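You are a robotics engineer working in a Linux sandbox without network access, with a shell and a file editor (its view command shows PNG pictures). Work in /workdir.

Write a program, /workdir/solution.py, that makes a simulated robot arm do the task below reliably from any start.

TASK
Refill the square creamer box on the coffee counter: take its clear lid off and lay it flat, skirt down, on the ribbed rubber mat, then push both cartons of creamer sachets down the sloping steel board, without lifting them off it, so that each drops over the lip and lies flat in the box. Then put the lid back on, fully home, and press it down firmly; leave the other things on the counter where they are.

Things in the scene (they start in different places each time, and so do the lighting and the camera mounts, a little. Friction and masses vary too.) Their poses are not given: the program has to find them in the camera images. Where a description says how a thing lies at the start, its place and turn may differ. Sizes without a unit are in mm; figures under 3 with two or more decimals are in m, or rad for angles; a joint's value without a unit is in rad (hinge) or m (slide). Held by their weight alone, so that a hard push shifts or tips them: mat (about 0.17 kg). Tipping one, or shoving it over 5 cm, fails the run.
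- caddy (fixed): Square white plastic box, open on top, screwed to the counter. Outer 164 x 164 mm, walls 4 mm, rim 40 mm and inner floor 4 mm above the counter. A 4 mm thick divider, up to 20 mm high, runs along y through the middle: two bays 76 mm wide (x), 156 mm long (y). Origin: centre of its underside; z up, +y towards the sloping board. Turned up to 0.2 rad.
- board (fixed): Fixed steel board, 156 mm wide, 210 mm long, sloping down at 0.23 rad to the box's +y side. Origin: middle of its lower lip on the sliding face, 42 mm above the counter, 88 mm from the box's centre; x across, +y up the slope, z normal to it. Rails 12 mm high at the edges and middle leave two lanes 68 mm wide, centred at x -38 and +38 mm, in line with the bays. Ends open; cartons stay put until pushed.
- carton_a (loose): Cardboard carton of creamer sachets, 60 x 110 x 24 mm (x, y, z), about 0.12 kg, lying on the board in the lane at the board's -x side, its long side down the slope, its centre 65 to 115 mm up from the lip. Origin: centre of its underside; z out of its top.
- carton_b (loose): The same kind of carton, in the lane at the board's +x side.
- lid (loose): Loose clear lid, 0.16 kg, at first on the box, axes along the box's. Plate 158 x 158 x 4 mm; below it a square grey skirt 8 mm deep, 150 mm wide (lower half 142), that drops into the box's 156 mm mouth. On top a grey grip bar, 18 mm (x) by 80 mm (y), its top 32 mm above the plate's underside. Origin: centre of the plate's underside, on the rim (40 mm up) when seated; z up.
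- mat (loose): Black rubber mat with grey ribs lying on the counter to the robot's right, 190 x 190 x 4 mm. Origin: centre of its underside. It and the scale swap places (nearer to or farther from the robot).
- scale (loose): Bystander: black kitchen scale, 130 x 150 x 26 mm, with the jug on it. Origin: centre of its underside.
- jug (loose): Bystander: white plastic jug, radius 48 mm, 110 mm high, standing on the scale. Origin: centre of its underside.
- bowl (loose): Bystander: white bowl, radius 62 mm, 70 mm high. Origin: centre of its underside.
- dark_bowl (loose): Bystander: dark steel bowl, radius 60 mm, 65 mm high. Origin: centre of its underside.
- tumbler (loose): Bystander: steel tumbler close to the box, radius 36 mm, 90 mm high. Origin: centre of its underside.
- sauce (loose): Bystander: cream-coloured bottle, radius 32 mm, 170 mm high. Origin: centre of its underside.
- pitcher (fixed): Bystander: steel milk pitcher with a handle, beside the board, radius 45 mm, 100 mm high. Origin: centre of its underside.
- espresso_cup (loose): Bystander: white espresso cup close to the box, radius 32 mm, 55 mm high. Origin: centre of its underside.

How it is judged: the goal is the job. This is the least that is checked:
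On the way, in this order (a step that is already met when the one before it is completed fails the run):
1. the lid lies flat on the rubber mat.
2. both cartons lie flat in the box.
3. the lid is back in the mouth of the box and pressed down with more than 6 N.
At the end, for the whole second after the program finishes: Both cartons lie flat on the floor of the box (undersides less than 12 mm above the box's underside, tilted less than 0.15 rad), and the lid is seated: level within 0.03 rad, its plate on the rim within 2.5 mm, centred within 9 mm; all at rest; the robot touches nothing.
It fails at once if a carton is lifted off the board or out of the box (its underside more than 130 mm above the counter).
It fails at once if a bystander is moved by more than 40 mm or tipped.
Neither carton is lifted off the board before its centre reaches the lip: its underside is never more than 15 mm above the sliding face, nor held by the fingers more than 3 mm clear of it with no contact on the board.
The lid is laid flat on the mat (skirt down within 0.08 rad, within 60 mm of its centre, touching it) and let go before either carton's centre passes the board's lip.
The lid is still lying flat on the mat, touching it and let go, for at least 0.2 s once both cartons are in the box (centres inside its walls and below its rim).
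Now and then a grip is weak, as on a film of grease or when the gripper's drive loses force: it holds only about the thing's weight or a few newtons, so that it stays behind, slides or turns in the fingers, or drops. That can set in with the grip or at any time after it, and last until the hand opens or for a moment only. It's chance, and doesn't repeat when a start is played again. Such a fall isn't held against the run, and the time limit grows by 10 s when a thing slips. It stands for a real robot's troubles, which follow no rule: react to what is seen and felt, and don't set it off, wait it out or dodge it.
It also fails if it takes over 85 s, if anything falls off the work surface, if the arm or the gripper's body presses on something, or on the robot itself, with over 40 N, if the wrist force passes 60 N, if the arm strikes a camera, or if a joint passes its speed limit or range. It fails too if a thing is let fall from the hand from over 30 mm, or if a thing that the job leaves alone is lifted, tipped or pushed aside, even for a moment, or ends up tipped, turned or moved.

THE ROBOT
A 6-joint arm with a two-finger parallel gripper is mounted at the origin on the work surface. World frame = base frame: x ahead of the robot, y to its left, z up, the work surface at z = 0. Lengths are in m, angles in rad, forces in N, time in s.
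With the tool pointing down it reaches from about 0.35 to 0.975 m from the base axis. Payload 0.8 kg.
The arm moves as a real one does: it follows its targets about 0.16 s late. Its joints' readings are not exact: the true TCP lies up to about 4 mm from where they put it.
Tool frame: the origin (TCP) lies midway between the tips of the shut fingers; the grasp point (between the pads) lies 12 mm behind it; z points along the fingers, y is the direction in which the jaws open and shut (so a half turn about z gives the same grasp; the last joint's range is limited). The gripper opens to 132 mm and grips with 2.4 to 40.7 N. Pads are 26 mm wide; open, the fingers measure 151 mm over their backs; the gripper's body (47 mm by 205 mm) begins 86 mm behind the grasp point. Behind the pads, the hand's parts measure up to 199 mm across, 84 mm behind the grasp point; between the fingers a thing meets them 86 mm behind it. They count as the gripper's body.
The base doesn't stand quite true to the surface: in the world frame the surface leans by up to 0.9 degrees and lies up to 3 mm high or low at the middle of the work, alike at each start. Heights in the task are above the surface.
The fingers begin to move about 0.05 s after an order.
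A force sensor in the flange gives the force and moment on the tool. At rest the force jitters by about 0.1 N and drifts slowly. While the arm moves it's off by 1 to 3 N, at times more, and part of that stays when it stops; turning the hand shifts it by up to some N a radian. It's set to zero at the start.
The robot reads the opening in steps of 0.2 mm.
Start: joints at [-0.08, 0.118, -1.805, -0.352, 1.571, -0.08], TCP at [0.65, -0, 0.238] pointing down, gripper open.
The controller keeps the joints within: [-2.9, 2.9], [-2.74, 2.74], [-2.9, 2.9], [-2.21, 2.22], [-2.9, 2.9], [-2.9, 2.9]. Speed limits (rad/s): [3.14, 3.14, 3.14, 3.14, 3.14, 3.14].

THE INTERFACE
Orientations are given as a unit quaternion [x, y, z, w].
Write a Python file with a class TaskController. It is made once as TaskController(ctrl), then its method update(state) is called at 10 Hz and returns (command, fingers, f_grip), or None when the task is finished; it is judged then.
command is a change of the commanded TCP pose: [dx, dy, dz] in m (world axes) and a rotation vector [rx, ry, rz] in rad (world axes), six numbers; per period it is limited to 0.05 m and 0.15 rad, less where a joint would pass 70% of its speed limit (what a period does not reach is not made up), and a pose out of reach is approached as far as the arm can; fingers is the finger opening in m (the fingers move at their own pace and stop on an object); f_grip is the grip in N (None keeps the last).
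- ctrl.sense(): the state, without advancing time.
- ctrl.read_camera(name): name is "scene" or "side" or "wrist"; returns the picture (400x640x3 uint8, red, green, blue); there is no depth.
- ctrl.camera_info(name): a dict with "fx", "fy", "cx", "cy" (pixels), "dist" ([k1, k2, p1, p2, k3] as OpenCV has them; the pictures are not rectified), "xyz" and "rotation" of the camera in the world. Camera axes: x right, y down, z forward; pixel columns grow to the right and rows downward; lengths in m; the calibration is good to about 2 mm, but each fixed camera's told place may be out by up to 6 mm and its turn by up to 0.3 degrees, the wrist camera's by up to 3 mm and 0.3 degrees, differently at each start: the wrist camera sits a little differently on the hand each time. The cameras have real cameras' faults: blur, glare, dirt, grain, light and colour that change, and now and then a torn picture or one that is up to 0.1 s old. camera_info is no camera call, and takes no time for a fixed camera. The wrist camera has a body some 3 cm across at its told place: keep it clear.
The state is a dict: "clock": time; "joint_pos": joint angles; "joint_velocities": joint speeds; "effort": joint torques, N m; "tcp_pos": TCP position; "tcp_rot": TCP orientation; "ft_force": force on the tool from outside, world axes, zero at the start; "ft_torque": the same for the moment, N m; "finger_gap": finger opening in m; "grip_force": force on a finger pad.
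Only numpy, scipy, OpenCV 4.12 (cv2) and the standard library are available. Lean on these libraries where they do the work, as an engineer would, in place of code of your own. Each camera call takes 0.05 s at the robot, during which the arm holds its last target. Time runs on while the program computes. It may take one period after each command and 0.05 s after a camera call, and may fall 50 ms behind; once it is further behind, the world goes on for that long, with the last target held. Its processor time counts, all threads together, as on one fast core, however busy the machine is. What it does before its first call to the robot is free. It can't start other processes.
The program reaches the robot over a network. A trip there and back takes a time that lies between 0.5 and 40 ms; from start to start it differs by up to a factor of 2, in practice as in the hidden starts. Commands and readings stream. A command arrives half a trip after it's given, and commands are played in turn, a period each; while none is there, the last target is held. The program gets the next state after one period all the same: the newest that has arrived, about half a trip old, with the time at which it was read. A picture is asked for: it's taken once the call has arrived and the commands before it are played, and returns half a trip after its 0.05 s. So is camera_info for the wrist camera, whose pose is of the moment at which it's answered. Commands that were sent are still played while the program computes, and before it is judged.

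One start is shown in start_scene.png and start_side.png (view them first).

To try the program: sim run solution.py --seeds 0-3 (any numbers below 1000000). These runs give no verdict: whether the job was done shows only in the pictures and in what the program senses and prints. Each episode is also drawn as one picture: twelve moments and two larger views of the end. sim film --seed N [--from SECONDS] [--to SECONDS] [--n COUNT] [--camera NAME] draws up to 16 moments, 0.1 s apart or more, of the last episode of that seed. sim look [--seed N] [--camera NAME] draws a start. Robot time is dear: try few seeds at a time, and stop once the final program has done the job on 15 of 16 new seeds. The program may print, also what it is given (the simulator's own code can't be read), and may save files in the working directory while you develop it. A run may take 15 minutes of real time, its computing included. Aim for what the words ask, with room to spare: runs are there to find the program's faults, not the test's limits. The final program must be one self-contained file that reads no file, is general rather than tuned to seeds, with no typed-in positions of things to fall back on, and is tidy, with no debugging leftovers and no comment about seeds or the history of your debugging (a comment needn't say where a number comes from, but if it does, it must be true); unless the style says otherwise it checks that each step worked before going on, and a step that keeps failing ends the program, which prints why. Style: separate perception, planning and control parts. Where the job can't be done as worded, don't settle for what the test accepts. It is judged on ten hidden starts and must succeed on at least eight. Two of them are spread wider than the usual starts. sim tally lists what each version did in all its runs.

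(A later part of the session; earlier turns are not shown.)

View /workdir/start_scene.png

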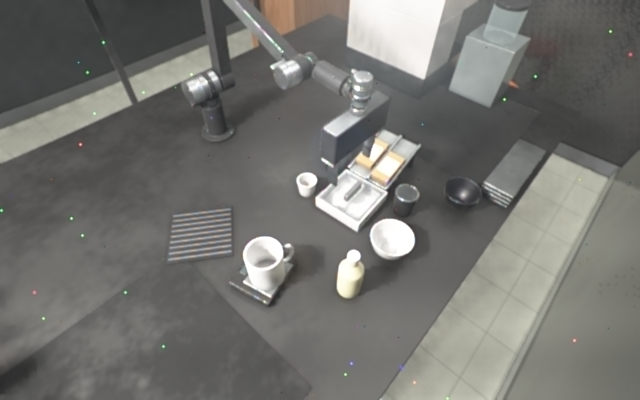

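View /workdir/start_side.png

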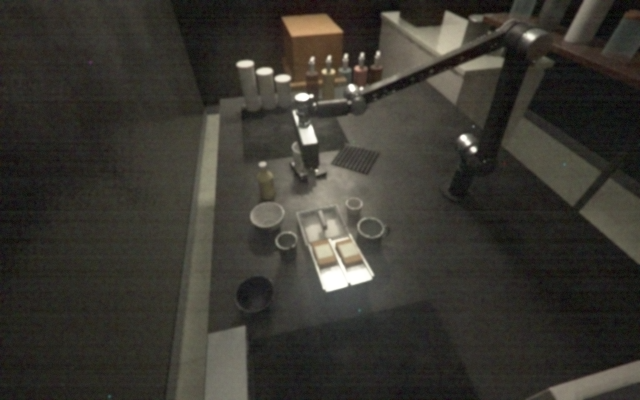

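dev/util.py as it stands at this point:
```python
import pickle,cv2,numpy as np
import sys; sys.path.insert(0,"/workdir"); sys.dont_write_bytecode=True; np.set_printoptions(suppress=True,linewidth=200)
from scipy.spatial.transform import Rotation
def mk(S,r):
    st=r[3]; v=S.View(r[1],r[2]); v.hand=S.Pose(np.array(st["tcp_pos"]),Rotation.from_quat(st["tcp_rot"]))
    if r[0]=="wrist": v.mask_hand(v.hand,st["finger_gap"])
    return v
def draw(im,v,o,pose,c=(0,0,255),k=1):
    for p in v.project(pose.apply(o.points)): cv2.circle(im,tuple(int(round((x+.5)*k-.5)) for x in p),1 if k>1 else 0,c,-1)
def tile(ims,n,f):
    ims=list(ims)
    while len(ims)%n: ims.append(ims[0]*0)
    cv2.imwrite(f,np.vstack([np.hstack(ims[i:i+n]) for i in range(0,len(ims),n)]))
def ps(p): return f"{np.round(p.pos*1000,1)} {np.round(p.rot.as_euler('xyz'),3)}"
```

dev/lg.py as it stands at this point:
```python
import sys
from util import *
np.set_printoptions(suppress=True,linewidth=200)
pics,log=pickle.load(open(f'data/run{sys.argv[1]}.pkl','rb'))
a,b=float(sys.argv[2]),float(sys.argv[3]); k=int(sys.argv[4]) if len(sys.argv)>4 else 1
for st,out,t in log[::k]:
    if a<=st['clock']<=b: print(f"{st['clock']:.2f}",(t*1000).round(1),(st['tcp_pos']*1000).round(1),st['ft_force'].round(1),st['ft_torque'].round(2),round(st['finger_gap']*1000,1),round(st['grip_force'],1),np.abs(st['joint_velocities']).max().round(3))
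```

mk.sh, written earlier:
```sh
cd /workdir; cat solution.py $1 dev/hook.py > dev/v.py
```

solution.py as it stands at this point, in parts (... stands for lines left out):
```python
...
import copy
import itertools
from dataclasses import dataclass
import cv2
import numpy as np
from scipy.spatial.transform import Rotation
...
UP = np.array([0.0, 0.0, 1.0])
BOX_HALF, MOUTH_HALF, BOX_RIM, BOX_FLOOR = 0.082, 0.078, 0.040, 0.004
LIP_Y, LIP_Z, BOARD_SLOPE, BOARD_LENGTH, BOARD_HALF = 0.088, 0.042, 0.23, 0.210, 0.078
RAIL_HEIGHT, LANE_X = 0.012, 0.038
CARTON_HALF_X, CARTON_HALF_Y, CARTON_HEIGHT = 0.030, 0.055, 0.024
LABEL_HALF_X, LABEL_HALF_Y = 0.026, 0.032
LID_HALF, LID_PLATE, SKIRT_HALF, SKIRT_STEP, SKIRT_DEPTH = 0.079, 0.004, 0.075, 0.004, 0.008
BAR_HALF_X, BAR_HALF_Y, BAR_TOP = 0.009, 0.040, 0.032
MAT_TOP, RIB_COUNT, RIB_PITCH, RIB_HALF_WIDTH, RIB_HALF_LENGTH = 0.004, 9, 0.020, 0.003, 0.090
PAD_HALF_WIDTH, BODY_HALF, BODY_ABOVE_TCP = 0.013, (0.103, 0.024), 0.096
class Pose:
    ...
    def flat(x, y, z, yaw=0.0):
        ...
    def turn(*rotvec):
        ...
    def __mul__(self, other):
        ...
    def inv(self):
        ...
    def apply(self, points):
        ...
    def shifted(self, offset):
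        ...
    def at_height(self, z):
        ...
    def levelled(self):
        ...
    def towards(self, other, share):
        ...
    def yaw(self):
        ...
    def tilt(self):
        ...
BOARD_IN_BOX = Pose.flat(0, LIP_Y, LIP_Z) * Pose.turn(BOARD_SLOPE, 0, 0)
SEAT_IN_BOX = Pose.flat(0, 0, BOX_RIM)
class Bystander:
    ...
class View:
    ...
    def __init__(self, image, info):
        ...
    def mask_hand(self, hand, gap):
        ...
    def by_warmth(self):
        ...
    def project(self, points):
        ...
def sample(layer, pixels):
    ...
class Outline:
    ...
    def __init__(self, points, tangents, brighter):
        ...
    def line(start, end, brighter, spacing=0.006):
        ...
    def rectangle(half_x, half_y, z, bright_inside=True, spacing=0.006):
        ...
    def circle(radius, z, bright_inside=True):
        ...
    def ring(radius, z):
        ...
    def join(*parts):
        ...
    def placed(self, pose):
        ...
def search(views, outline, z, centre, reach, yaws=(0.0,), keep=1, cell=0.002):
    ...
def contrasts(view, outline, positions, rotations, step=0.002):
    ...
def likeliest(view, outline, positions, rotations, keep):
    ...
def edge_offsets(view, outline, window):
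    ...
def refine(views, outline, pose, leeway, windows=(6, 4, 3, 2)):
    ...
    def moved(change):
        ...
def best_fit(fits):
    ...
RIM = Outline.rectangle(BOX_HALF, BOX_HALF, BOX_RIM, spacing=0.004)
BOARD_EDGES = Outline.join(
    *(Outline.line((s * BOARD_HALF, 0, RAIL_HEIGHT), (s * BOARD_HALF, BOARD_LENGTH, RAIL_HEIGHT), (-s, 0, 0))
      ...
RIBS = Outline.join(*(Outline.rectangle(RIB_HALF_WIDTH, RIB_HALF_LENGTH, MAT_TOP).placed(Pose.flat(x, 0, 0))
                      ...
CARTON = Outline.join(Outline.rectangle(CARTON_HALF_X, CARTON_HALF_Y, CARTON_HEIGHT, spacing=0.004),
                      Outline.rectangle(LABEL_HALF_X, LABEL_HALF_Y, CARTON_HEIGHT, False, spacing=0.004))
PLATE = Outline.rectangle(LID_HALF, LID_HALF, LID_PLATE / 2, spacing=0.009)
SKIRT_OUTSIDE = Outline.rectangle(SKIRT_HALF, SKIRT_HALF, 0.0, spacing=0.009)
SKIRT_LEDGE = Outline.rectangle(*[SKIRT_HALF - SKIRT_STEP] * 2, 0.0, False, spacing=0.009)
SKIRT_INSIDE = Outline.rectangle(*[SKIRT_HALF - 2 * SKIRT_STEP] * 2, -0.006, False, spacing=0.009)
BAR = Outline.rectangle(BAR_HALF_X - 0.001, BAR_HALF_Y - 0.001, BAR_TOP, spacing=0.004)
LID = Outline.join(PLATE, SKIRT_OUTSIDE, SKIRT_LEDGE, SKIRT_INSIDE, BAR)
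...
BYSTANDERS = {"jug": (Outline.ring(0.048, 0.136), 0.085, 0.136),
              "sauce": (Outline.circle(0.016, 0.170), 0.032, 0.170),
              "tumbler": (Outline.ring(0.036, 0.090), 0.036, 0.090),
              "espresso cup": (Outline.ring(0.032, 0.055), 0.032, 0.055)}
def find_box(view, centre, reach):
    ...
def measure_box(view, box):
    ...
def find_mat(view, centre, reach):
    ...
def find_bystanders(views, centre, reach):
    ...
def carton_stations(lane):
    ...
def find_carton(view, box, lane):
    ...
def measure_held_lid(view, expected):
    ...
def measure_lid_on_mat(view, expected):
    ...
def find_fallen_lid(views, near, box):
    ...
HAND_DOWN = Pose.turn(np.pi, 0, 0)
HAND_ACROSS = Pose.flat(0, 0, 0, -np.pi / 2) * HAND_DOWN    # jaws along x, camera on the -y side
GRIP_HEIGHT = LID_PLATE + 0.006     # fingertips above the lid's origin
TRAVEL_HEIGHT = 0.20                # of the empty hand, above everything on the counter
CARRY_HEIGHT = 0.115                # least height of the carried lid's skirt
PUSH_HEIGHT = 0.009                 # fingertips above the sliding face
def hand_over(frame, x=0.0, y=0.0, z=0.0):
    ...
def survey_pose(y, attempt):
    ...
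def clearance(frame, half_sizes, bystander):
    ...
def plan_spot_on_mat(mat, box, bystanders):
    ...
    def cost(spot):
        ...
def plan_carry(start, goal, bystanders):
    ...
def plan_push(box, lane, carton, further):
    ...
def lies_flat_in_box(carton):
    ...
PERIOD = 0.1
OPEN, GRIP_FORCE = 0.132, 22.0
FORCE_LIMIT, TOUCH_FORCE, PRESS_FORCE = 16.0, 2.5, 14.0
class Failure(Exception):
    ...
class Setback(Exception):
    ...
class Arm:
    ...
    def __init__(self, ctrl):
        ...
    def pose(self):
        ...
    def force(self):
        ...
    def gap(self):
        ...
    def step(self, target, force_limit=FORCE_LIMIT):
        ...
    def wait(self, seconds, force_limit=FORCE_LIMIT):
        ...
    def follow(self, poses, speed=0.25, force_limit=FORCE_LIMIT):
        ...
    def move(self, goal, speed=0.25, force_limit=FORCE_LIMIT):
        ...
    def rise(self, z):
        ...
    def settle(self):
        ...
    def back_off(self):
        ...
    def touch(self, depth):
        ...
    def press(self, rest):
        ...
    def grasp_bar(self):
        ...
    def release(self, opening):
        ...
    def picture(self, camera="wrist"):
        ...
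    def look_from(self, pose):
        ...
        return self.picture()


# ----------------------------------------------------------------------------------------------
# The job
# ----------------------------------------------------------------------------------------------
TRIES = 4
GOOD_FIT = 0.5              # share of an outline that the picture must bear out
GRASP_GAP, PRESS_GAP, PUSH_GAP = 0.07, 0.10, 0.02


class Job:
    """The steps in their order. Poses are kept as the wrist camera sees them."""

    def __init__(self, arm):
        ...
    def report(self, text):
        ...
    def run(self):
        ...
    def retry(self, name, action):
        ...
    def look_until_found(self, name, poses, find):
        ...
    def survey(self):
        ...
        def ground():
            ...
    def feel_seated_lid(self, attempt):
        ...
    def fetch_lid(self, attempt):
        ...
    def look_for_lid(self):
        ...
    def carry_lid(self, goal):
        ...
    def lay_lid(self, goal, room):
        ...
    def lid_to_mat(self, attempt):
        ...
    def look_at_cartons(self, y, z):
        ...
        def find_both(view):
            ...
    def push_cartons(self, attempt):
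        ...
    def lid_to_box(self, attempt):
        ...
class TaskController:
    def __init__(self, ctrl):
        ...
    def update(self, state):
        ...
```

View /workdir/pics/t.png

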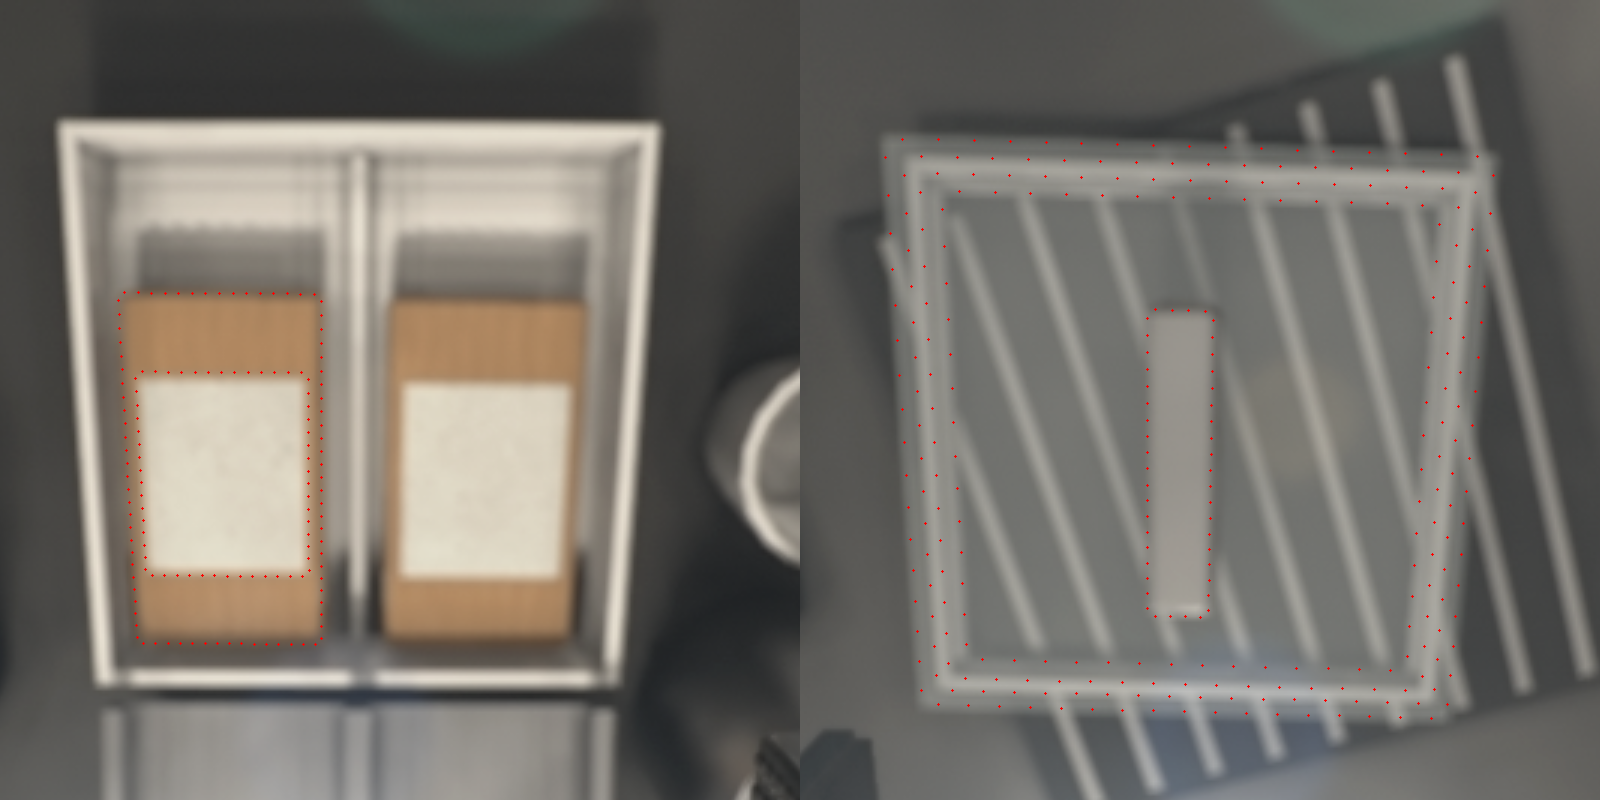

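```bash
cd /workdir; sed -i 's/^LABEL_HALF_X, LABEL_HALF_Y = .*/LABEL_HALF_X, LABEL_HALF_Y = 0.025, 0.031/; s/^GOOD_FIT = 0.5 /GOOD_FIT = 0.4 /' solution.py; sh dev/mk.sh; sim run dev/v.py --seeds 0,1,3,4
```

```text
seed 0: ran (58.3 s, 0.97 s of it while the program computed)
  peaks (forces smoothed over 0.04 s; joint_speed as a share of its limit): {'wrist_N': 17.0, 'joint_speed': 0.48}
  printed:
     11.6 s: feeling the lid: worked
     16.2 s: held 0.66 [-0.0004  0.0011  0.0081] [-0.01  -0.003  0.04 ]
     21.8 s: mat -0.0004 0.68 [ 0.0032 -0.0019  0.0012] 0.006
     21.8 s: laying the lid on the mat: worked
     24.3 s: carton 0.87 [-0.0348  0.1691  0.0705] [0.178 0.046 0.024]
     24.3 s: carton 0.73 [0.0402 0.1904 0.0743] [ 0.189 -0.035  0.007]
     40.3 s: carton 0.87 [-0.0344  0.0186  0.0091] [-0.019  0.059 -0.004]
     40.3 s: carton 0.81 [0.0418 0.0192 0.0067] [-0.003 -0.008 -0.001]
     40.3 s: pushing the cartons in: worked
     48.3 s: held 0.63 [-0.0005  0.0013  0.0058] [-0.014  0.001 -0.078]
     52.5 s: box -0.0046
     55.2 s: pressed with 15 N, plate -0.1 mm from its first height
     57.0 s: putting the lid back: worked
     57.0 s: done
    saved run 2
seed 1: ran (57.46 s, 1.0 s of it while the program computed)
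  peaks (forces smoothed over 0.04 s; joint_speed as a share of its limit): {'wrist_N': 14.03, 'joint_speed': 0.43}
  printed:
     10.8 s: feeling the lid: worked
     15.4 s: held 0.65 [ 0.0004 -0.0015  0.0075] [-0.014 -0.001  0.122]
     21.3 s: mat 0.0011 0.72 [ 0.0025 -0.0021  0.0007] 0.015
     21.3 s: laying the lid on the mat: worked
     23.5 s: carton 0.77 [-0.0375  0.1848  0.0715] [0.209 0.018 0.006]
     23.5 s: carton 0.85 [0.0356 0.1658 0.0683] [ 0.188 -0.026 -0.015]
     38.9 s: carton 0.89 [-0.0385  0.0176  0.0078] [-0.083  0.031 -0.003]
     38.9 s: carton 0.80 [0.0368 0.0176 0.0092] [-0.085 -0.049 -0.012]
     38.9 s: pushing the cartons in: worked
     47.0 s: held 0.70 [-0.0009 -0.0017  0.0072] [-0.017  0.001  0.174]
     51.4 s: box -0.0029
     54.1 s: pressed with 11 N, plate -0.2 mm from its first height
     56.1 s: putting the lid back: worked
     56.1 s: done
    saved run 1
seed 3: ran (63.36 s, 1.33 s of it while the program computed)
  peaks (forces smoothed over 0.04 s; joint_speed as a share of its limit): {'wrist_N': 14.48, 'joint_speed': 0.39}
  printed:
     11.2 s: feeling the lid: worked
     15.0 s: held 0.68 [ 0.0001 -0.0001  0.0071] [-0.017  0.001 -0.25 ]
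     20.4 s: mat 0.0009 0.69 [ 0.0026 -0.0009  0.0013] 0.002
     20.4 s: laying the lid on the mat: worked
     22.2 s: carton 0.74 [-0.0373  0.1731  0.067 ] [0.151 0.019 0.038]
     22.2 s: carton 0.86 [0.0364 0.1759 0.0706] [ 0.175 -0.032 -0.021]
     37.5 s: carton 0.79 [-0.0412  0.0197  0.0068] [-0.026  0.032  0.   ]
     37.5 s: carton 0.82 [0.0358 0.0201 0.0124] [ 0.01  -0.057 -0.009]
     37.5 s: pushing the cartons in: worked
     41.9 s: putting the lid back: the lid slipped out of the fingers
     46.5 s: fallen 0.58 [ 0.5368 -0.3499  0.0139] [ 0.001 -0.005 -0.264]
     53.5 s: held 0.64 [-0.0001 -0.0001  0.0065] [-0.022  0.     0.033]
     57.6 s: box -0.0035
     60.2 s: pressed with 12 N, plate -0.3 mm from its first height
     62.0 s: putting the lid back: worked
     62.0 s: done
    saved run 4
seed 4: ran (71.97 s, 1.21 s of it while the program computed)
  peaks (forces smoothed over 0.04 s; joint_speed as a share of its limit): {'wrist_N': 11.41, 'joint_speed': 0.48}
  printed:
     11.0 s: feeling the lid: worked
     15.0 s: held 0.59 [0.0012 0.0005 0.0142] [-0.032  0.     0.198]
     20.5 s: mat -0.0004 0.69 [ 0.0022 -0.0013  0.0004] 0.017
     20.5 s: laying the lid on the mat: worked
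     22.6 s: carton 0.79 [-0.0373  0.1848  0.0684] [0.178 0.031 0.002]
     22.6 s: carton 0.69 [0.0408 0.1911 0.0701] [ 0.17  -0.037 -0.02 ]
     39.0 s: carton 0.77 [-0.0361  0.0168  0.0088] [-0.08   0.053 -0.   ]
     39.0 s: carton 0.69 [0.0421 0.0173 0.0068] [-0.112 -0.051 -0.012]
     39.0 s: pushing the cartons in: a carton does not lie flat in the box
     40.6 s: carton 0.76 [-0.0356  0.0213  0.0117] [0.013 0.051 0.001]
     40.6 s: carton 0.70 [0.0407 0.0276 0.0231] [ 0.335 -0.037  0.025]
     46.3 s: carton 0.74 [-0.0361  0.0169  0.0091] [-0.082  0.057 -0.001]
     46.3 s: carton 0.66 [0.0421 0.0174 0.0071] [-0.111 -0.054 -0.009]
     46.3 s: pushing the cartons in: a carton does not lie flat in the box
     48.2 s: carton 0.73 [-0.0342  0.0264  0.0234] [ 0.31   0.035 -0.005]
     48.2 s: carton 0.68 [0.0409 0.0265 0.0224] [ 0.325 -0.029  0.019]
     58.1 s: carton 0.76 [-0.0362  0.0175  0.009 ] [-0.073  0.058 -0.001]
     58.1 s: carton 0.65 [0.042  0.0176 0.0071] [-0.109 -0.052 -0.011]
     58.1 s: pushing the cartons in: a carton does not lie flat in the box
     60.1 s: carton 0.74 [-0.0343  0.0265  0.0233] [ 0.305  0.035 -0.007]
     60.1 s: carton 0.71 [0.0409 0.0267 0.0227] [ 0.335 -0.035  0.02 ]
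     70.1 s: carton 0.76 [-0.0354  0.0176  0.0097] [-0.035  0.037  0.   ]
     70.1 s: carton 0.70 [0.0424 0.0167 0.007 ] [-0.113 -0.054 -0.011]
     70.1 s: pushing the cartons in: a carton does not lie flat in the box
     70.7 s: stopped: pushing the cartons in went wrong 4 times
    saved run 3
seed 0 drawn, picture: /workdir/pics/film_14_0.png
seed 1 drawn, picture: /workdir/pics/film_14_1.png
seed 3 drawn, picture: /workdir/pics/film_14_3.png
seed 4 drawn, picture: /workdir/pics/film_14_4.png
4 run
```

```bash
cd /workdir/dev; cat > t5.py <<'E'
from util import *
import solution as S,time
pics,log=pickle.load(open('data/run3.pkl','rb'))
print([(i,round(p[3]['clock'],1)) for i,p in enumerate(pics)])
s,rough=S.find_box(mk(S,pics[3]),(.51,0),.24); s,box=S.measure_box(mk(S,pics[4]),rough); print(ps(box))
ims=[]
for i in (8,9):
    v=mk(S,pics[i]); im=cv2.resize(pics[i][1][...,::-1],None,fx=3,fy=3)
    w=v.by_warmth().tone; w=cv2.resize(cv2.cvtColor(cv2.normalize(w,None,0,255,cv2.NORM_MINMAX).astype('u1'),cv2.COLOR_GRAY2BGR),None,fx=3,fy=3)
    for l in (-.038,.038):
        s,p=S.find_carton(v,box,l); draw(im,v,S.CARTON,box*p,k=3); draw(w,v,S.CARTON,box*p,k=3)
    ims+=[im[:800,560:1360],w[:800,560:1360]]
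tile(ims,2,'../pics/t.png')
E
python3 t5.py; python3 lg.py 4 39.5 42.5; python3 lg.py 3 10.5 15.2
```

View /workdir/pics/t.png

```text
[(0, 2.6), (1, 2.9), (2, 3.0), (3, 4.8), (4, 7.8), (5, 15.0), (6, 20.5), (7, 22.6), (8, 39.0), (9, 40.6), (10, 46.3), (11, 48.2), (12, 58.1), (13, 60.1), (14, 70.1)]
[514.2  83.2  -1.3] [ 0.     0.    -0.165]
39.57 [ 539.9 -351.2   59.8] [ 544.  -354.1  112.8] [ 0.3 -2.9 -0.5] [-0.04  0.05  0.01] 70.0 0.0 0.479
39.67 [ 539.9 -351.2   54.8] [ 543.7 -353.8   91.2] [-0.8 -2.4 -2. ] [-0.04  0.04  0.  ] 70.0 0.0 0.414
39.77 [ 539.9 -351.2   52.9] [ 543.4 -353.6   74.3] [-1.4 -2.9 -0.9] [-0.04  0.04  0.  ] 70.0 0.0 0.283
39.87 [ 539.9 -351.2   47.9] [ 542.9 -353.2   63.7] [-1.4 -2.5 -1.5] [-0.02  0.05  0.01] 70.0 0.0 0.171
39.97 [ 539.9 -351.2   41.1] [ 542.3 -352.8   58. ] [-0.9 -3.1 -0.7] [-0.04  0.05  0.01] 70.0 0.0 0.116
40.07 [ 539.9 -351.2   33.6] [ 542.  -352.6   53.3] [-0.8 -2.5 -0.7] [-0.02  0.05  0.01] 70.0 0.0 0.116
40.17 [ 539.9 -351.2   26.8] [ 541.2 -351.9   46.6] [-1.1 -3.4 -1. ] [-0.02  0.06 -0.  ] 70.0 0.0 0.135
40.27 [ 539.9 -351.2   21.8] [ 540.6 -351.5   39. ] [-0.8 -2.2 -0.7] [-0.03  0.05 -0.01] 70.0 0.0 0.152
40.37 [ 539.9 -351.2   19.8] [ 540.2 -351.3   31.6] [-1.4 -2.8 -0.7] [-0.03  0.05  0.01] 70.0 0.0 0.137
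40.47 [ 539.9 -351.2   19.8] [ 539.9 -351.1   25.5] [-0.5 -2.9 -0.8] [-0.04  0.05  0.  ] 70.0 0.0 0.102
40.57 [ 539.9 -351.2   19.8] [ 539.8 -351.    21.8] [-1.5 -3.  -0.8] [-0.02  0.05  0.01] 70.0 0.0 0.056
40.67 [ 539.9 -351.2   19.8] [ 540.  -351.2   20.6] [-0.7 -2.9 -0.7] [-0.02  0.04  0.  ] 70.0 0.0 0.022
40.77 [ 539.9 -351.2   19.8] [ 540.2 -351.3   20.4] [-1.  -2.3 -0.6] [-0.03  0.05 -0.  ] 67.7 0.0 0.004
40.87 [ 539.9 -351.2   19.8] [ 540.2 -351.3   20.3] [-1.1 -2.5 -0.3] [-0.04  0.05 -0.  ] 51.0 0.0 0.004
40.97 [ 539.9 -351.2   19.8] [ 540.2 -351.4   20.3] [-1.  -2.6 -0.5] [-0.02  0.06  0.01] 30.8 0.0 0.004
41.07 [ 539.9 -351.2   19.8] [ 539.9 -351.6   20.1] [-1.3 -2.4  0. ] [0.01 0.09 0.01] 17.8 22.0 0.059
41.17 [ 539.9 -351.2   23. ] [ 539.8 -351.6   20.1] [-0.7 -2.5 -0.6] [-0.04  0.04  0.  ] 17.8 22.0 0.021
41.27 [ 539.9 -351.2   28.7] [ 539.8 -351.6   20.1] [-0.8 -3.  -0.7] [-0.04  0.02  0.01] 18.0 4.2 0.014
41.37 [ 539.9 -351.2   31.8] [ 539.9 -351.5   20.1] [-0.1 -2.9 -0.9] [-0.12 -0.09  0.02] 18.0 3.2 0.058
41.47 [ 539.9 -351.2   36.2] [ 539.2 -349.1   20.6] [-0.2 -3.3 -1. ] [-0.07 -0.1   0.  ] 18.0 3.2 0.128
41.57 [ 539.9 -351.2   47.6] [ 538.8 -348.9   24.5] [ 0.1 -2.3 -1. ] [-0.05 -0.05  0.01] 18.0 3.2 0.096
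41.67 [ 539.9 -351.2   63.8] [ 538.4 -348.8   29.5] [-0.6 -3.3 -2. ] [-0.08 -0.13  0.01] 18.0 3.2 0.148
41.77 [ 539.9 -351.2   82.4] [ 536.6 -347.9   36.7] [ 0.5 -3.6 -2. ] [-0.06 -0.1   0.  ] 18.0 3.2 0.25
41.87 [ 536.4 -348.5   57.4] [ 536.4 -348.5   50.2] [-0.4 -3.7 -2. ] [-0.03  0.05  0.01] 6.6 0.0 0.279
41.97 [ 536.4 -348.5   57.4] [ 538.1 -351.    67.8] [ 0.2 -2.2  0.5] [-0.01  0.08  0.  ] 0.8 0.0 0.178
42.07 [ 536.4 -348.5   57.4] [ 539.2 -351.5   69.9] [-0.2 -3.5 -0.2] [-0.02  0.03  0.01] 0.4 0.0 0.128
42.17 [ 536.4 -348.5   57.4] [ 538.6 -350.3   65.6] [-0.6 -2.4 -1. ] [-0.01  0.06  0.01] 0.4 0.0 0.142
42.27 [ 536.4 -348.5   57.4] [ 539.6 -351.1   65. ] [-0.8 -2.8 -0.2] [-0.03  0.03  0.01] 0.4 0.0 0.035
42.37 [ 536.4 -348.5   57.4] [ 537.4 -349.9   61. ] [-1.  -2.4 -0.6] [-0.01  0.06  0.  ] 0.4 0.0 0.025
42.47 [ 536.4 -348.5   57.4] [ 537.1 -349.8   59.8] [-0.6 -2.6 -0.9] [-0.01  0.05  0.  ] 2.7 0.0 0.014
10.54 [514.1  83.2  38.3] [515.3  84.5  41.8] [-1.1  5.8  5.3] [ 0.17  0.75 -0.05] 100.1 2.8 0.196
10.64 [514.1  83.2  47.9] [516.3  85.   41.9] [-1.3  5.6  7.6] [ 0.13  1.01 -0.03] 100.1 4.1 0.049
10.74 [514.1  83.2  47.9] [516.6  85.   41.9] [-1.6  5.6  8. ] [ 0.13  1.05 -0.04] 100.1 4.4 0.017
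10.84 [514.1  83.2  47.9] [514.5  84.6  41.9] [2.3 5.8 0.8] [ 0.21 -0.33 -0.03] 99.9 1.0 0.145
10.94 [514.1  83.2  47.9] [511.7  84.3  42.3] [ 1.9  6.8 -0.5] [ 0.21 -0.03 -0.07] 99.9 0.0 0.105
11.04 [514.2  83.2  47.9] [511.7  83.7  43.7] [ 1.5  6.5 -0.4] [ 0.19 -0.04 -0.06] 99.9 0.0 0.032
11.14 [514.2  83.2  47.9] [511.8  83.3  44.7] [ 1.8  6.2 -0.6] [ 0.2  -0.01 -0.06] 97.6 0.0 0.018
11.24 [514.2  83.2  47.9] [512.1  83.   45.5] [ 1.   6.4 -0.6] [ 0.19 -0.01 -0.06] 80.9 0.0 0.015
11.34 [514.2  83.2  47.9] [512.2  82.8  46. ] [ 1.1  6.4 -0.5] [ 0.19 -0.01 -0.05] 71.4 0.0 0.007
11.44 [514.2  83.2  47.9] [512.3  82.7  46.3] [ 1.3  6.7 -0.5] [ 0.2  -0.02 -0.06] 67.9 0.0 0.006
11.54 [514.2  83.2  47.9] [512.3  82.8  46.5] [ 1.2  6.6 -0.8] [ 0.2  -0.02 -0.05] 51.0 0.0 0.003
11.64 [514.2  83.2  47.9] [512.4  82.8  46.6] [ 1.7  6.4 -0.9] [ 0.2  -0.02 -0.06] 30.8 0.0 0.004
11.74 [514.2  83.2  47.9] [512.5  82.7  46.7] [ 1.5  6.7 -0.7] [ 0.2  -0.09 -0.06] 17.8 22.0 0.007
11.84 [514.2  83.2  51. ] [512.6  82.7  46.7] [ 1.7  6.4 -1. ] [ 0.2  -0.06 -0.06] 17.8 22.0 0.011
11.94 [514.2  83.2  56.8] [512.7  82.7  46.8] [ 2.3  6.2 -1.6] [ 0.21 -0.1  -0.06] 17.8 22.0 0.033
12.04 [514.2  83.2  59.9] [511.9  82.5  47.7] [ 1.8  5.9 -3. ] [ 0.19 -0.01 -0.06] 17.8 22.0 0.085
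12.14 [514.2  83.2  63.9] [512.7  82.4  52.2] [ 1.7  5.9 -2.4] [ 0.2  -0.01 -0.05] 17.8 22.0 0.106
12.24 [514.2  83.2  74.4] [514.3  82.6  57.7] [ 2.1  7.1 -2.5] [ 0.2  -0.04 -0.05] 17.8 22.0 0.115
12.34 [514.2  83.2  88.7] [513.6  82.6  61.3] [ 2.   6.5 -1.7] [ 0.2  -0.02 -0.05] 17.8 22.0 0.18
12.44 [514.2  83.2 104.2] [512.8  82.5  67.9] [ 1.   6.2 -3.3] [ 0.19 -0.   -0.06] 17.8 22.0 0.271
12.54 [514.2  83.2 118.5] [513.6  82.5  80.1] [ 1.9  5.3 -2.7] [ 0.2  -0.03 -0.06] 17.8 22.0 0.36
12.64 [514.2  83.2 129. ] [514.1  82.6  94.5] [ 1.5  6.4 -2. ] [ 0.19 -0.02 -0.06] 17.8 22.0 0.402
12.74 [514.2  83.2 133. ] [514.3  82.5 109.1] [ 0.4  6.6 -2.4] [ 0.18 -0.01 -0.05] 17.8 22.0 0.364
12.84 [514.4  80.3 133. ] [514.7  82.6 121.8] [ 1.8  6.2 -1.8] [ 0.19 -0.01 -0.05] 17.8 22.0 0.265
12.94 [514.9  72.1 133. ] [514.8  82.6 129.7] [ 1.1  5.5 -1.9] [ 0.18 -0.01 -0.05] 17.8 22.0 0.145
13.04 [515.6  59.2 133. ] [514.   82.6 132. ] [ 1.9  6.2 -2.1] [ 0.2  -0.03 -0.05] 17.8 22.0 0.114
13.14 [517.4  42.5 133. ] [513.3  81.8 132.1] [ 1.6  6.7 -2.4] [ 0.21  0.01 -0.05] 17.8 22.0 0.245
13.24 [520.1  22.7 133. ] [514.8  75.  133.3] [ 1.3  9.  -2.5] [ 0.39 -0.03 -0.06] 17.8 22.0 0.429
13.34 [524.1   0.6 133. ] [516.9  54.7 133.6] [-0.7  7.2 -0.8] [ 0.19 -0.   -0.05] 17.8 14.6 0.491
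13.44 [529.5 -23.1 133. ] [518.2  39.5 133.2] [ 2.2  7.3 -1. ] [ 0.26 -0.   -0.06] 17.8 22.0 0.6
13.54 [536.4 -47.5 133. ] [521.6  20.4 135. ] [ 1.6  6.6 -3. ] [ 0.2   0.03 -0.05] 17.8 22.0 0.683
13.64 [544.7 -71.8 133. ] [526.8  -3.1 136.3] [ 0.   7.4 -2.3] [ 0.21  0.02 -0.06] 17.8 22.0 0.714
13.74 [554.1 -95.3 133. ] [532.3 -27.8 136. ] [ 0.   5.1 -2.4] [ 0.18  0.02 -0.05] 17.8 22.0 0.734
13.84 [ 564.3 -117.3  133. ] [539.8 -51.9 136.2] [ 1.8  5.6 -1.7] [ 0.21  0.02 -0.05] 17.8 22.0 0.721
13.94 [ 574.7 -137.2  133. ] [548.7 -75.7 136.4] [ 0.4  5.4 -2.8] [ 0.18  0.03 -0.05] 17.8 22.0 0.684
14.04 [ 584.7 -154.6  133. ] [558.5 -99.1 136.7] [ 1.2  8.1 -2. ] [ 0.19  0.01 -0.05] 17.8 22.0 0.629
14.14 [ 593.6 -168.9  133. ] [ 568.4 -121.9  136.9] [ 1.9  7.1 -2.2] [ 0.16  0.01 -0.05] 17.8 22.0 0.557
14.24 [ 600.8 -179.5  133. ] [ 577.6 -144.2  136.9] [ 1.   5.1 -2.3] [ 0.17 -0.   -0.05] 17.8 22.0 0.475
14.34 [ 605.4 -186.3  133. ] [ 586.3 -162.2  137. ] [-0.9  4.3 -3.1] [ 0.1   0.04 -0.06] 17.8 22.0 0.378
14.44 [ 607.1 -188.7  133. ] [ 595.6 -171.4  136.9] [ 1.5  4.6 -1.2] [ 0.22 -0.04 -0.06] 17.8 22.0 0.287
14.54 [ 607.1 -188.7  133. ] [ 600.4 -184.4  136.5] [-0.1  4.3 -1.4] [ 0.04  0.01 -0.05] 17.8 22.0 0.184
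14.64 [ 607.1 -188.7  133. ] [ 604.3 -188.1  135.3] [ 0.5  5.7 -2.1] [ 0.16 -0.   -0.04] 17.8 22.0 0.088
14.74 [ 607.1 -188.7  133. ] [ 606.1 -188.2  134. ] [ 0.   5.  -2.4] [ 0.16  0.   -0.04] 17.8 22.0 0.035
14.84 [ 607.1 -188.7  133. ] [ 606.6 -188.5  133.4] [ 0.5  5.4 -1.7] [ 0.17  0.03 -0.04] 17.8 22.0 0.015
14.94 [ 607.1 -188.7  129.6] [ 606.8 -188.7  133.2] [ 0.2  5.  -2.2] [ 0.16  0.03 -0.05] 17.8 22.0 0.01
```

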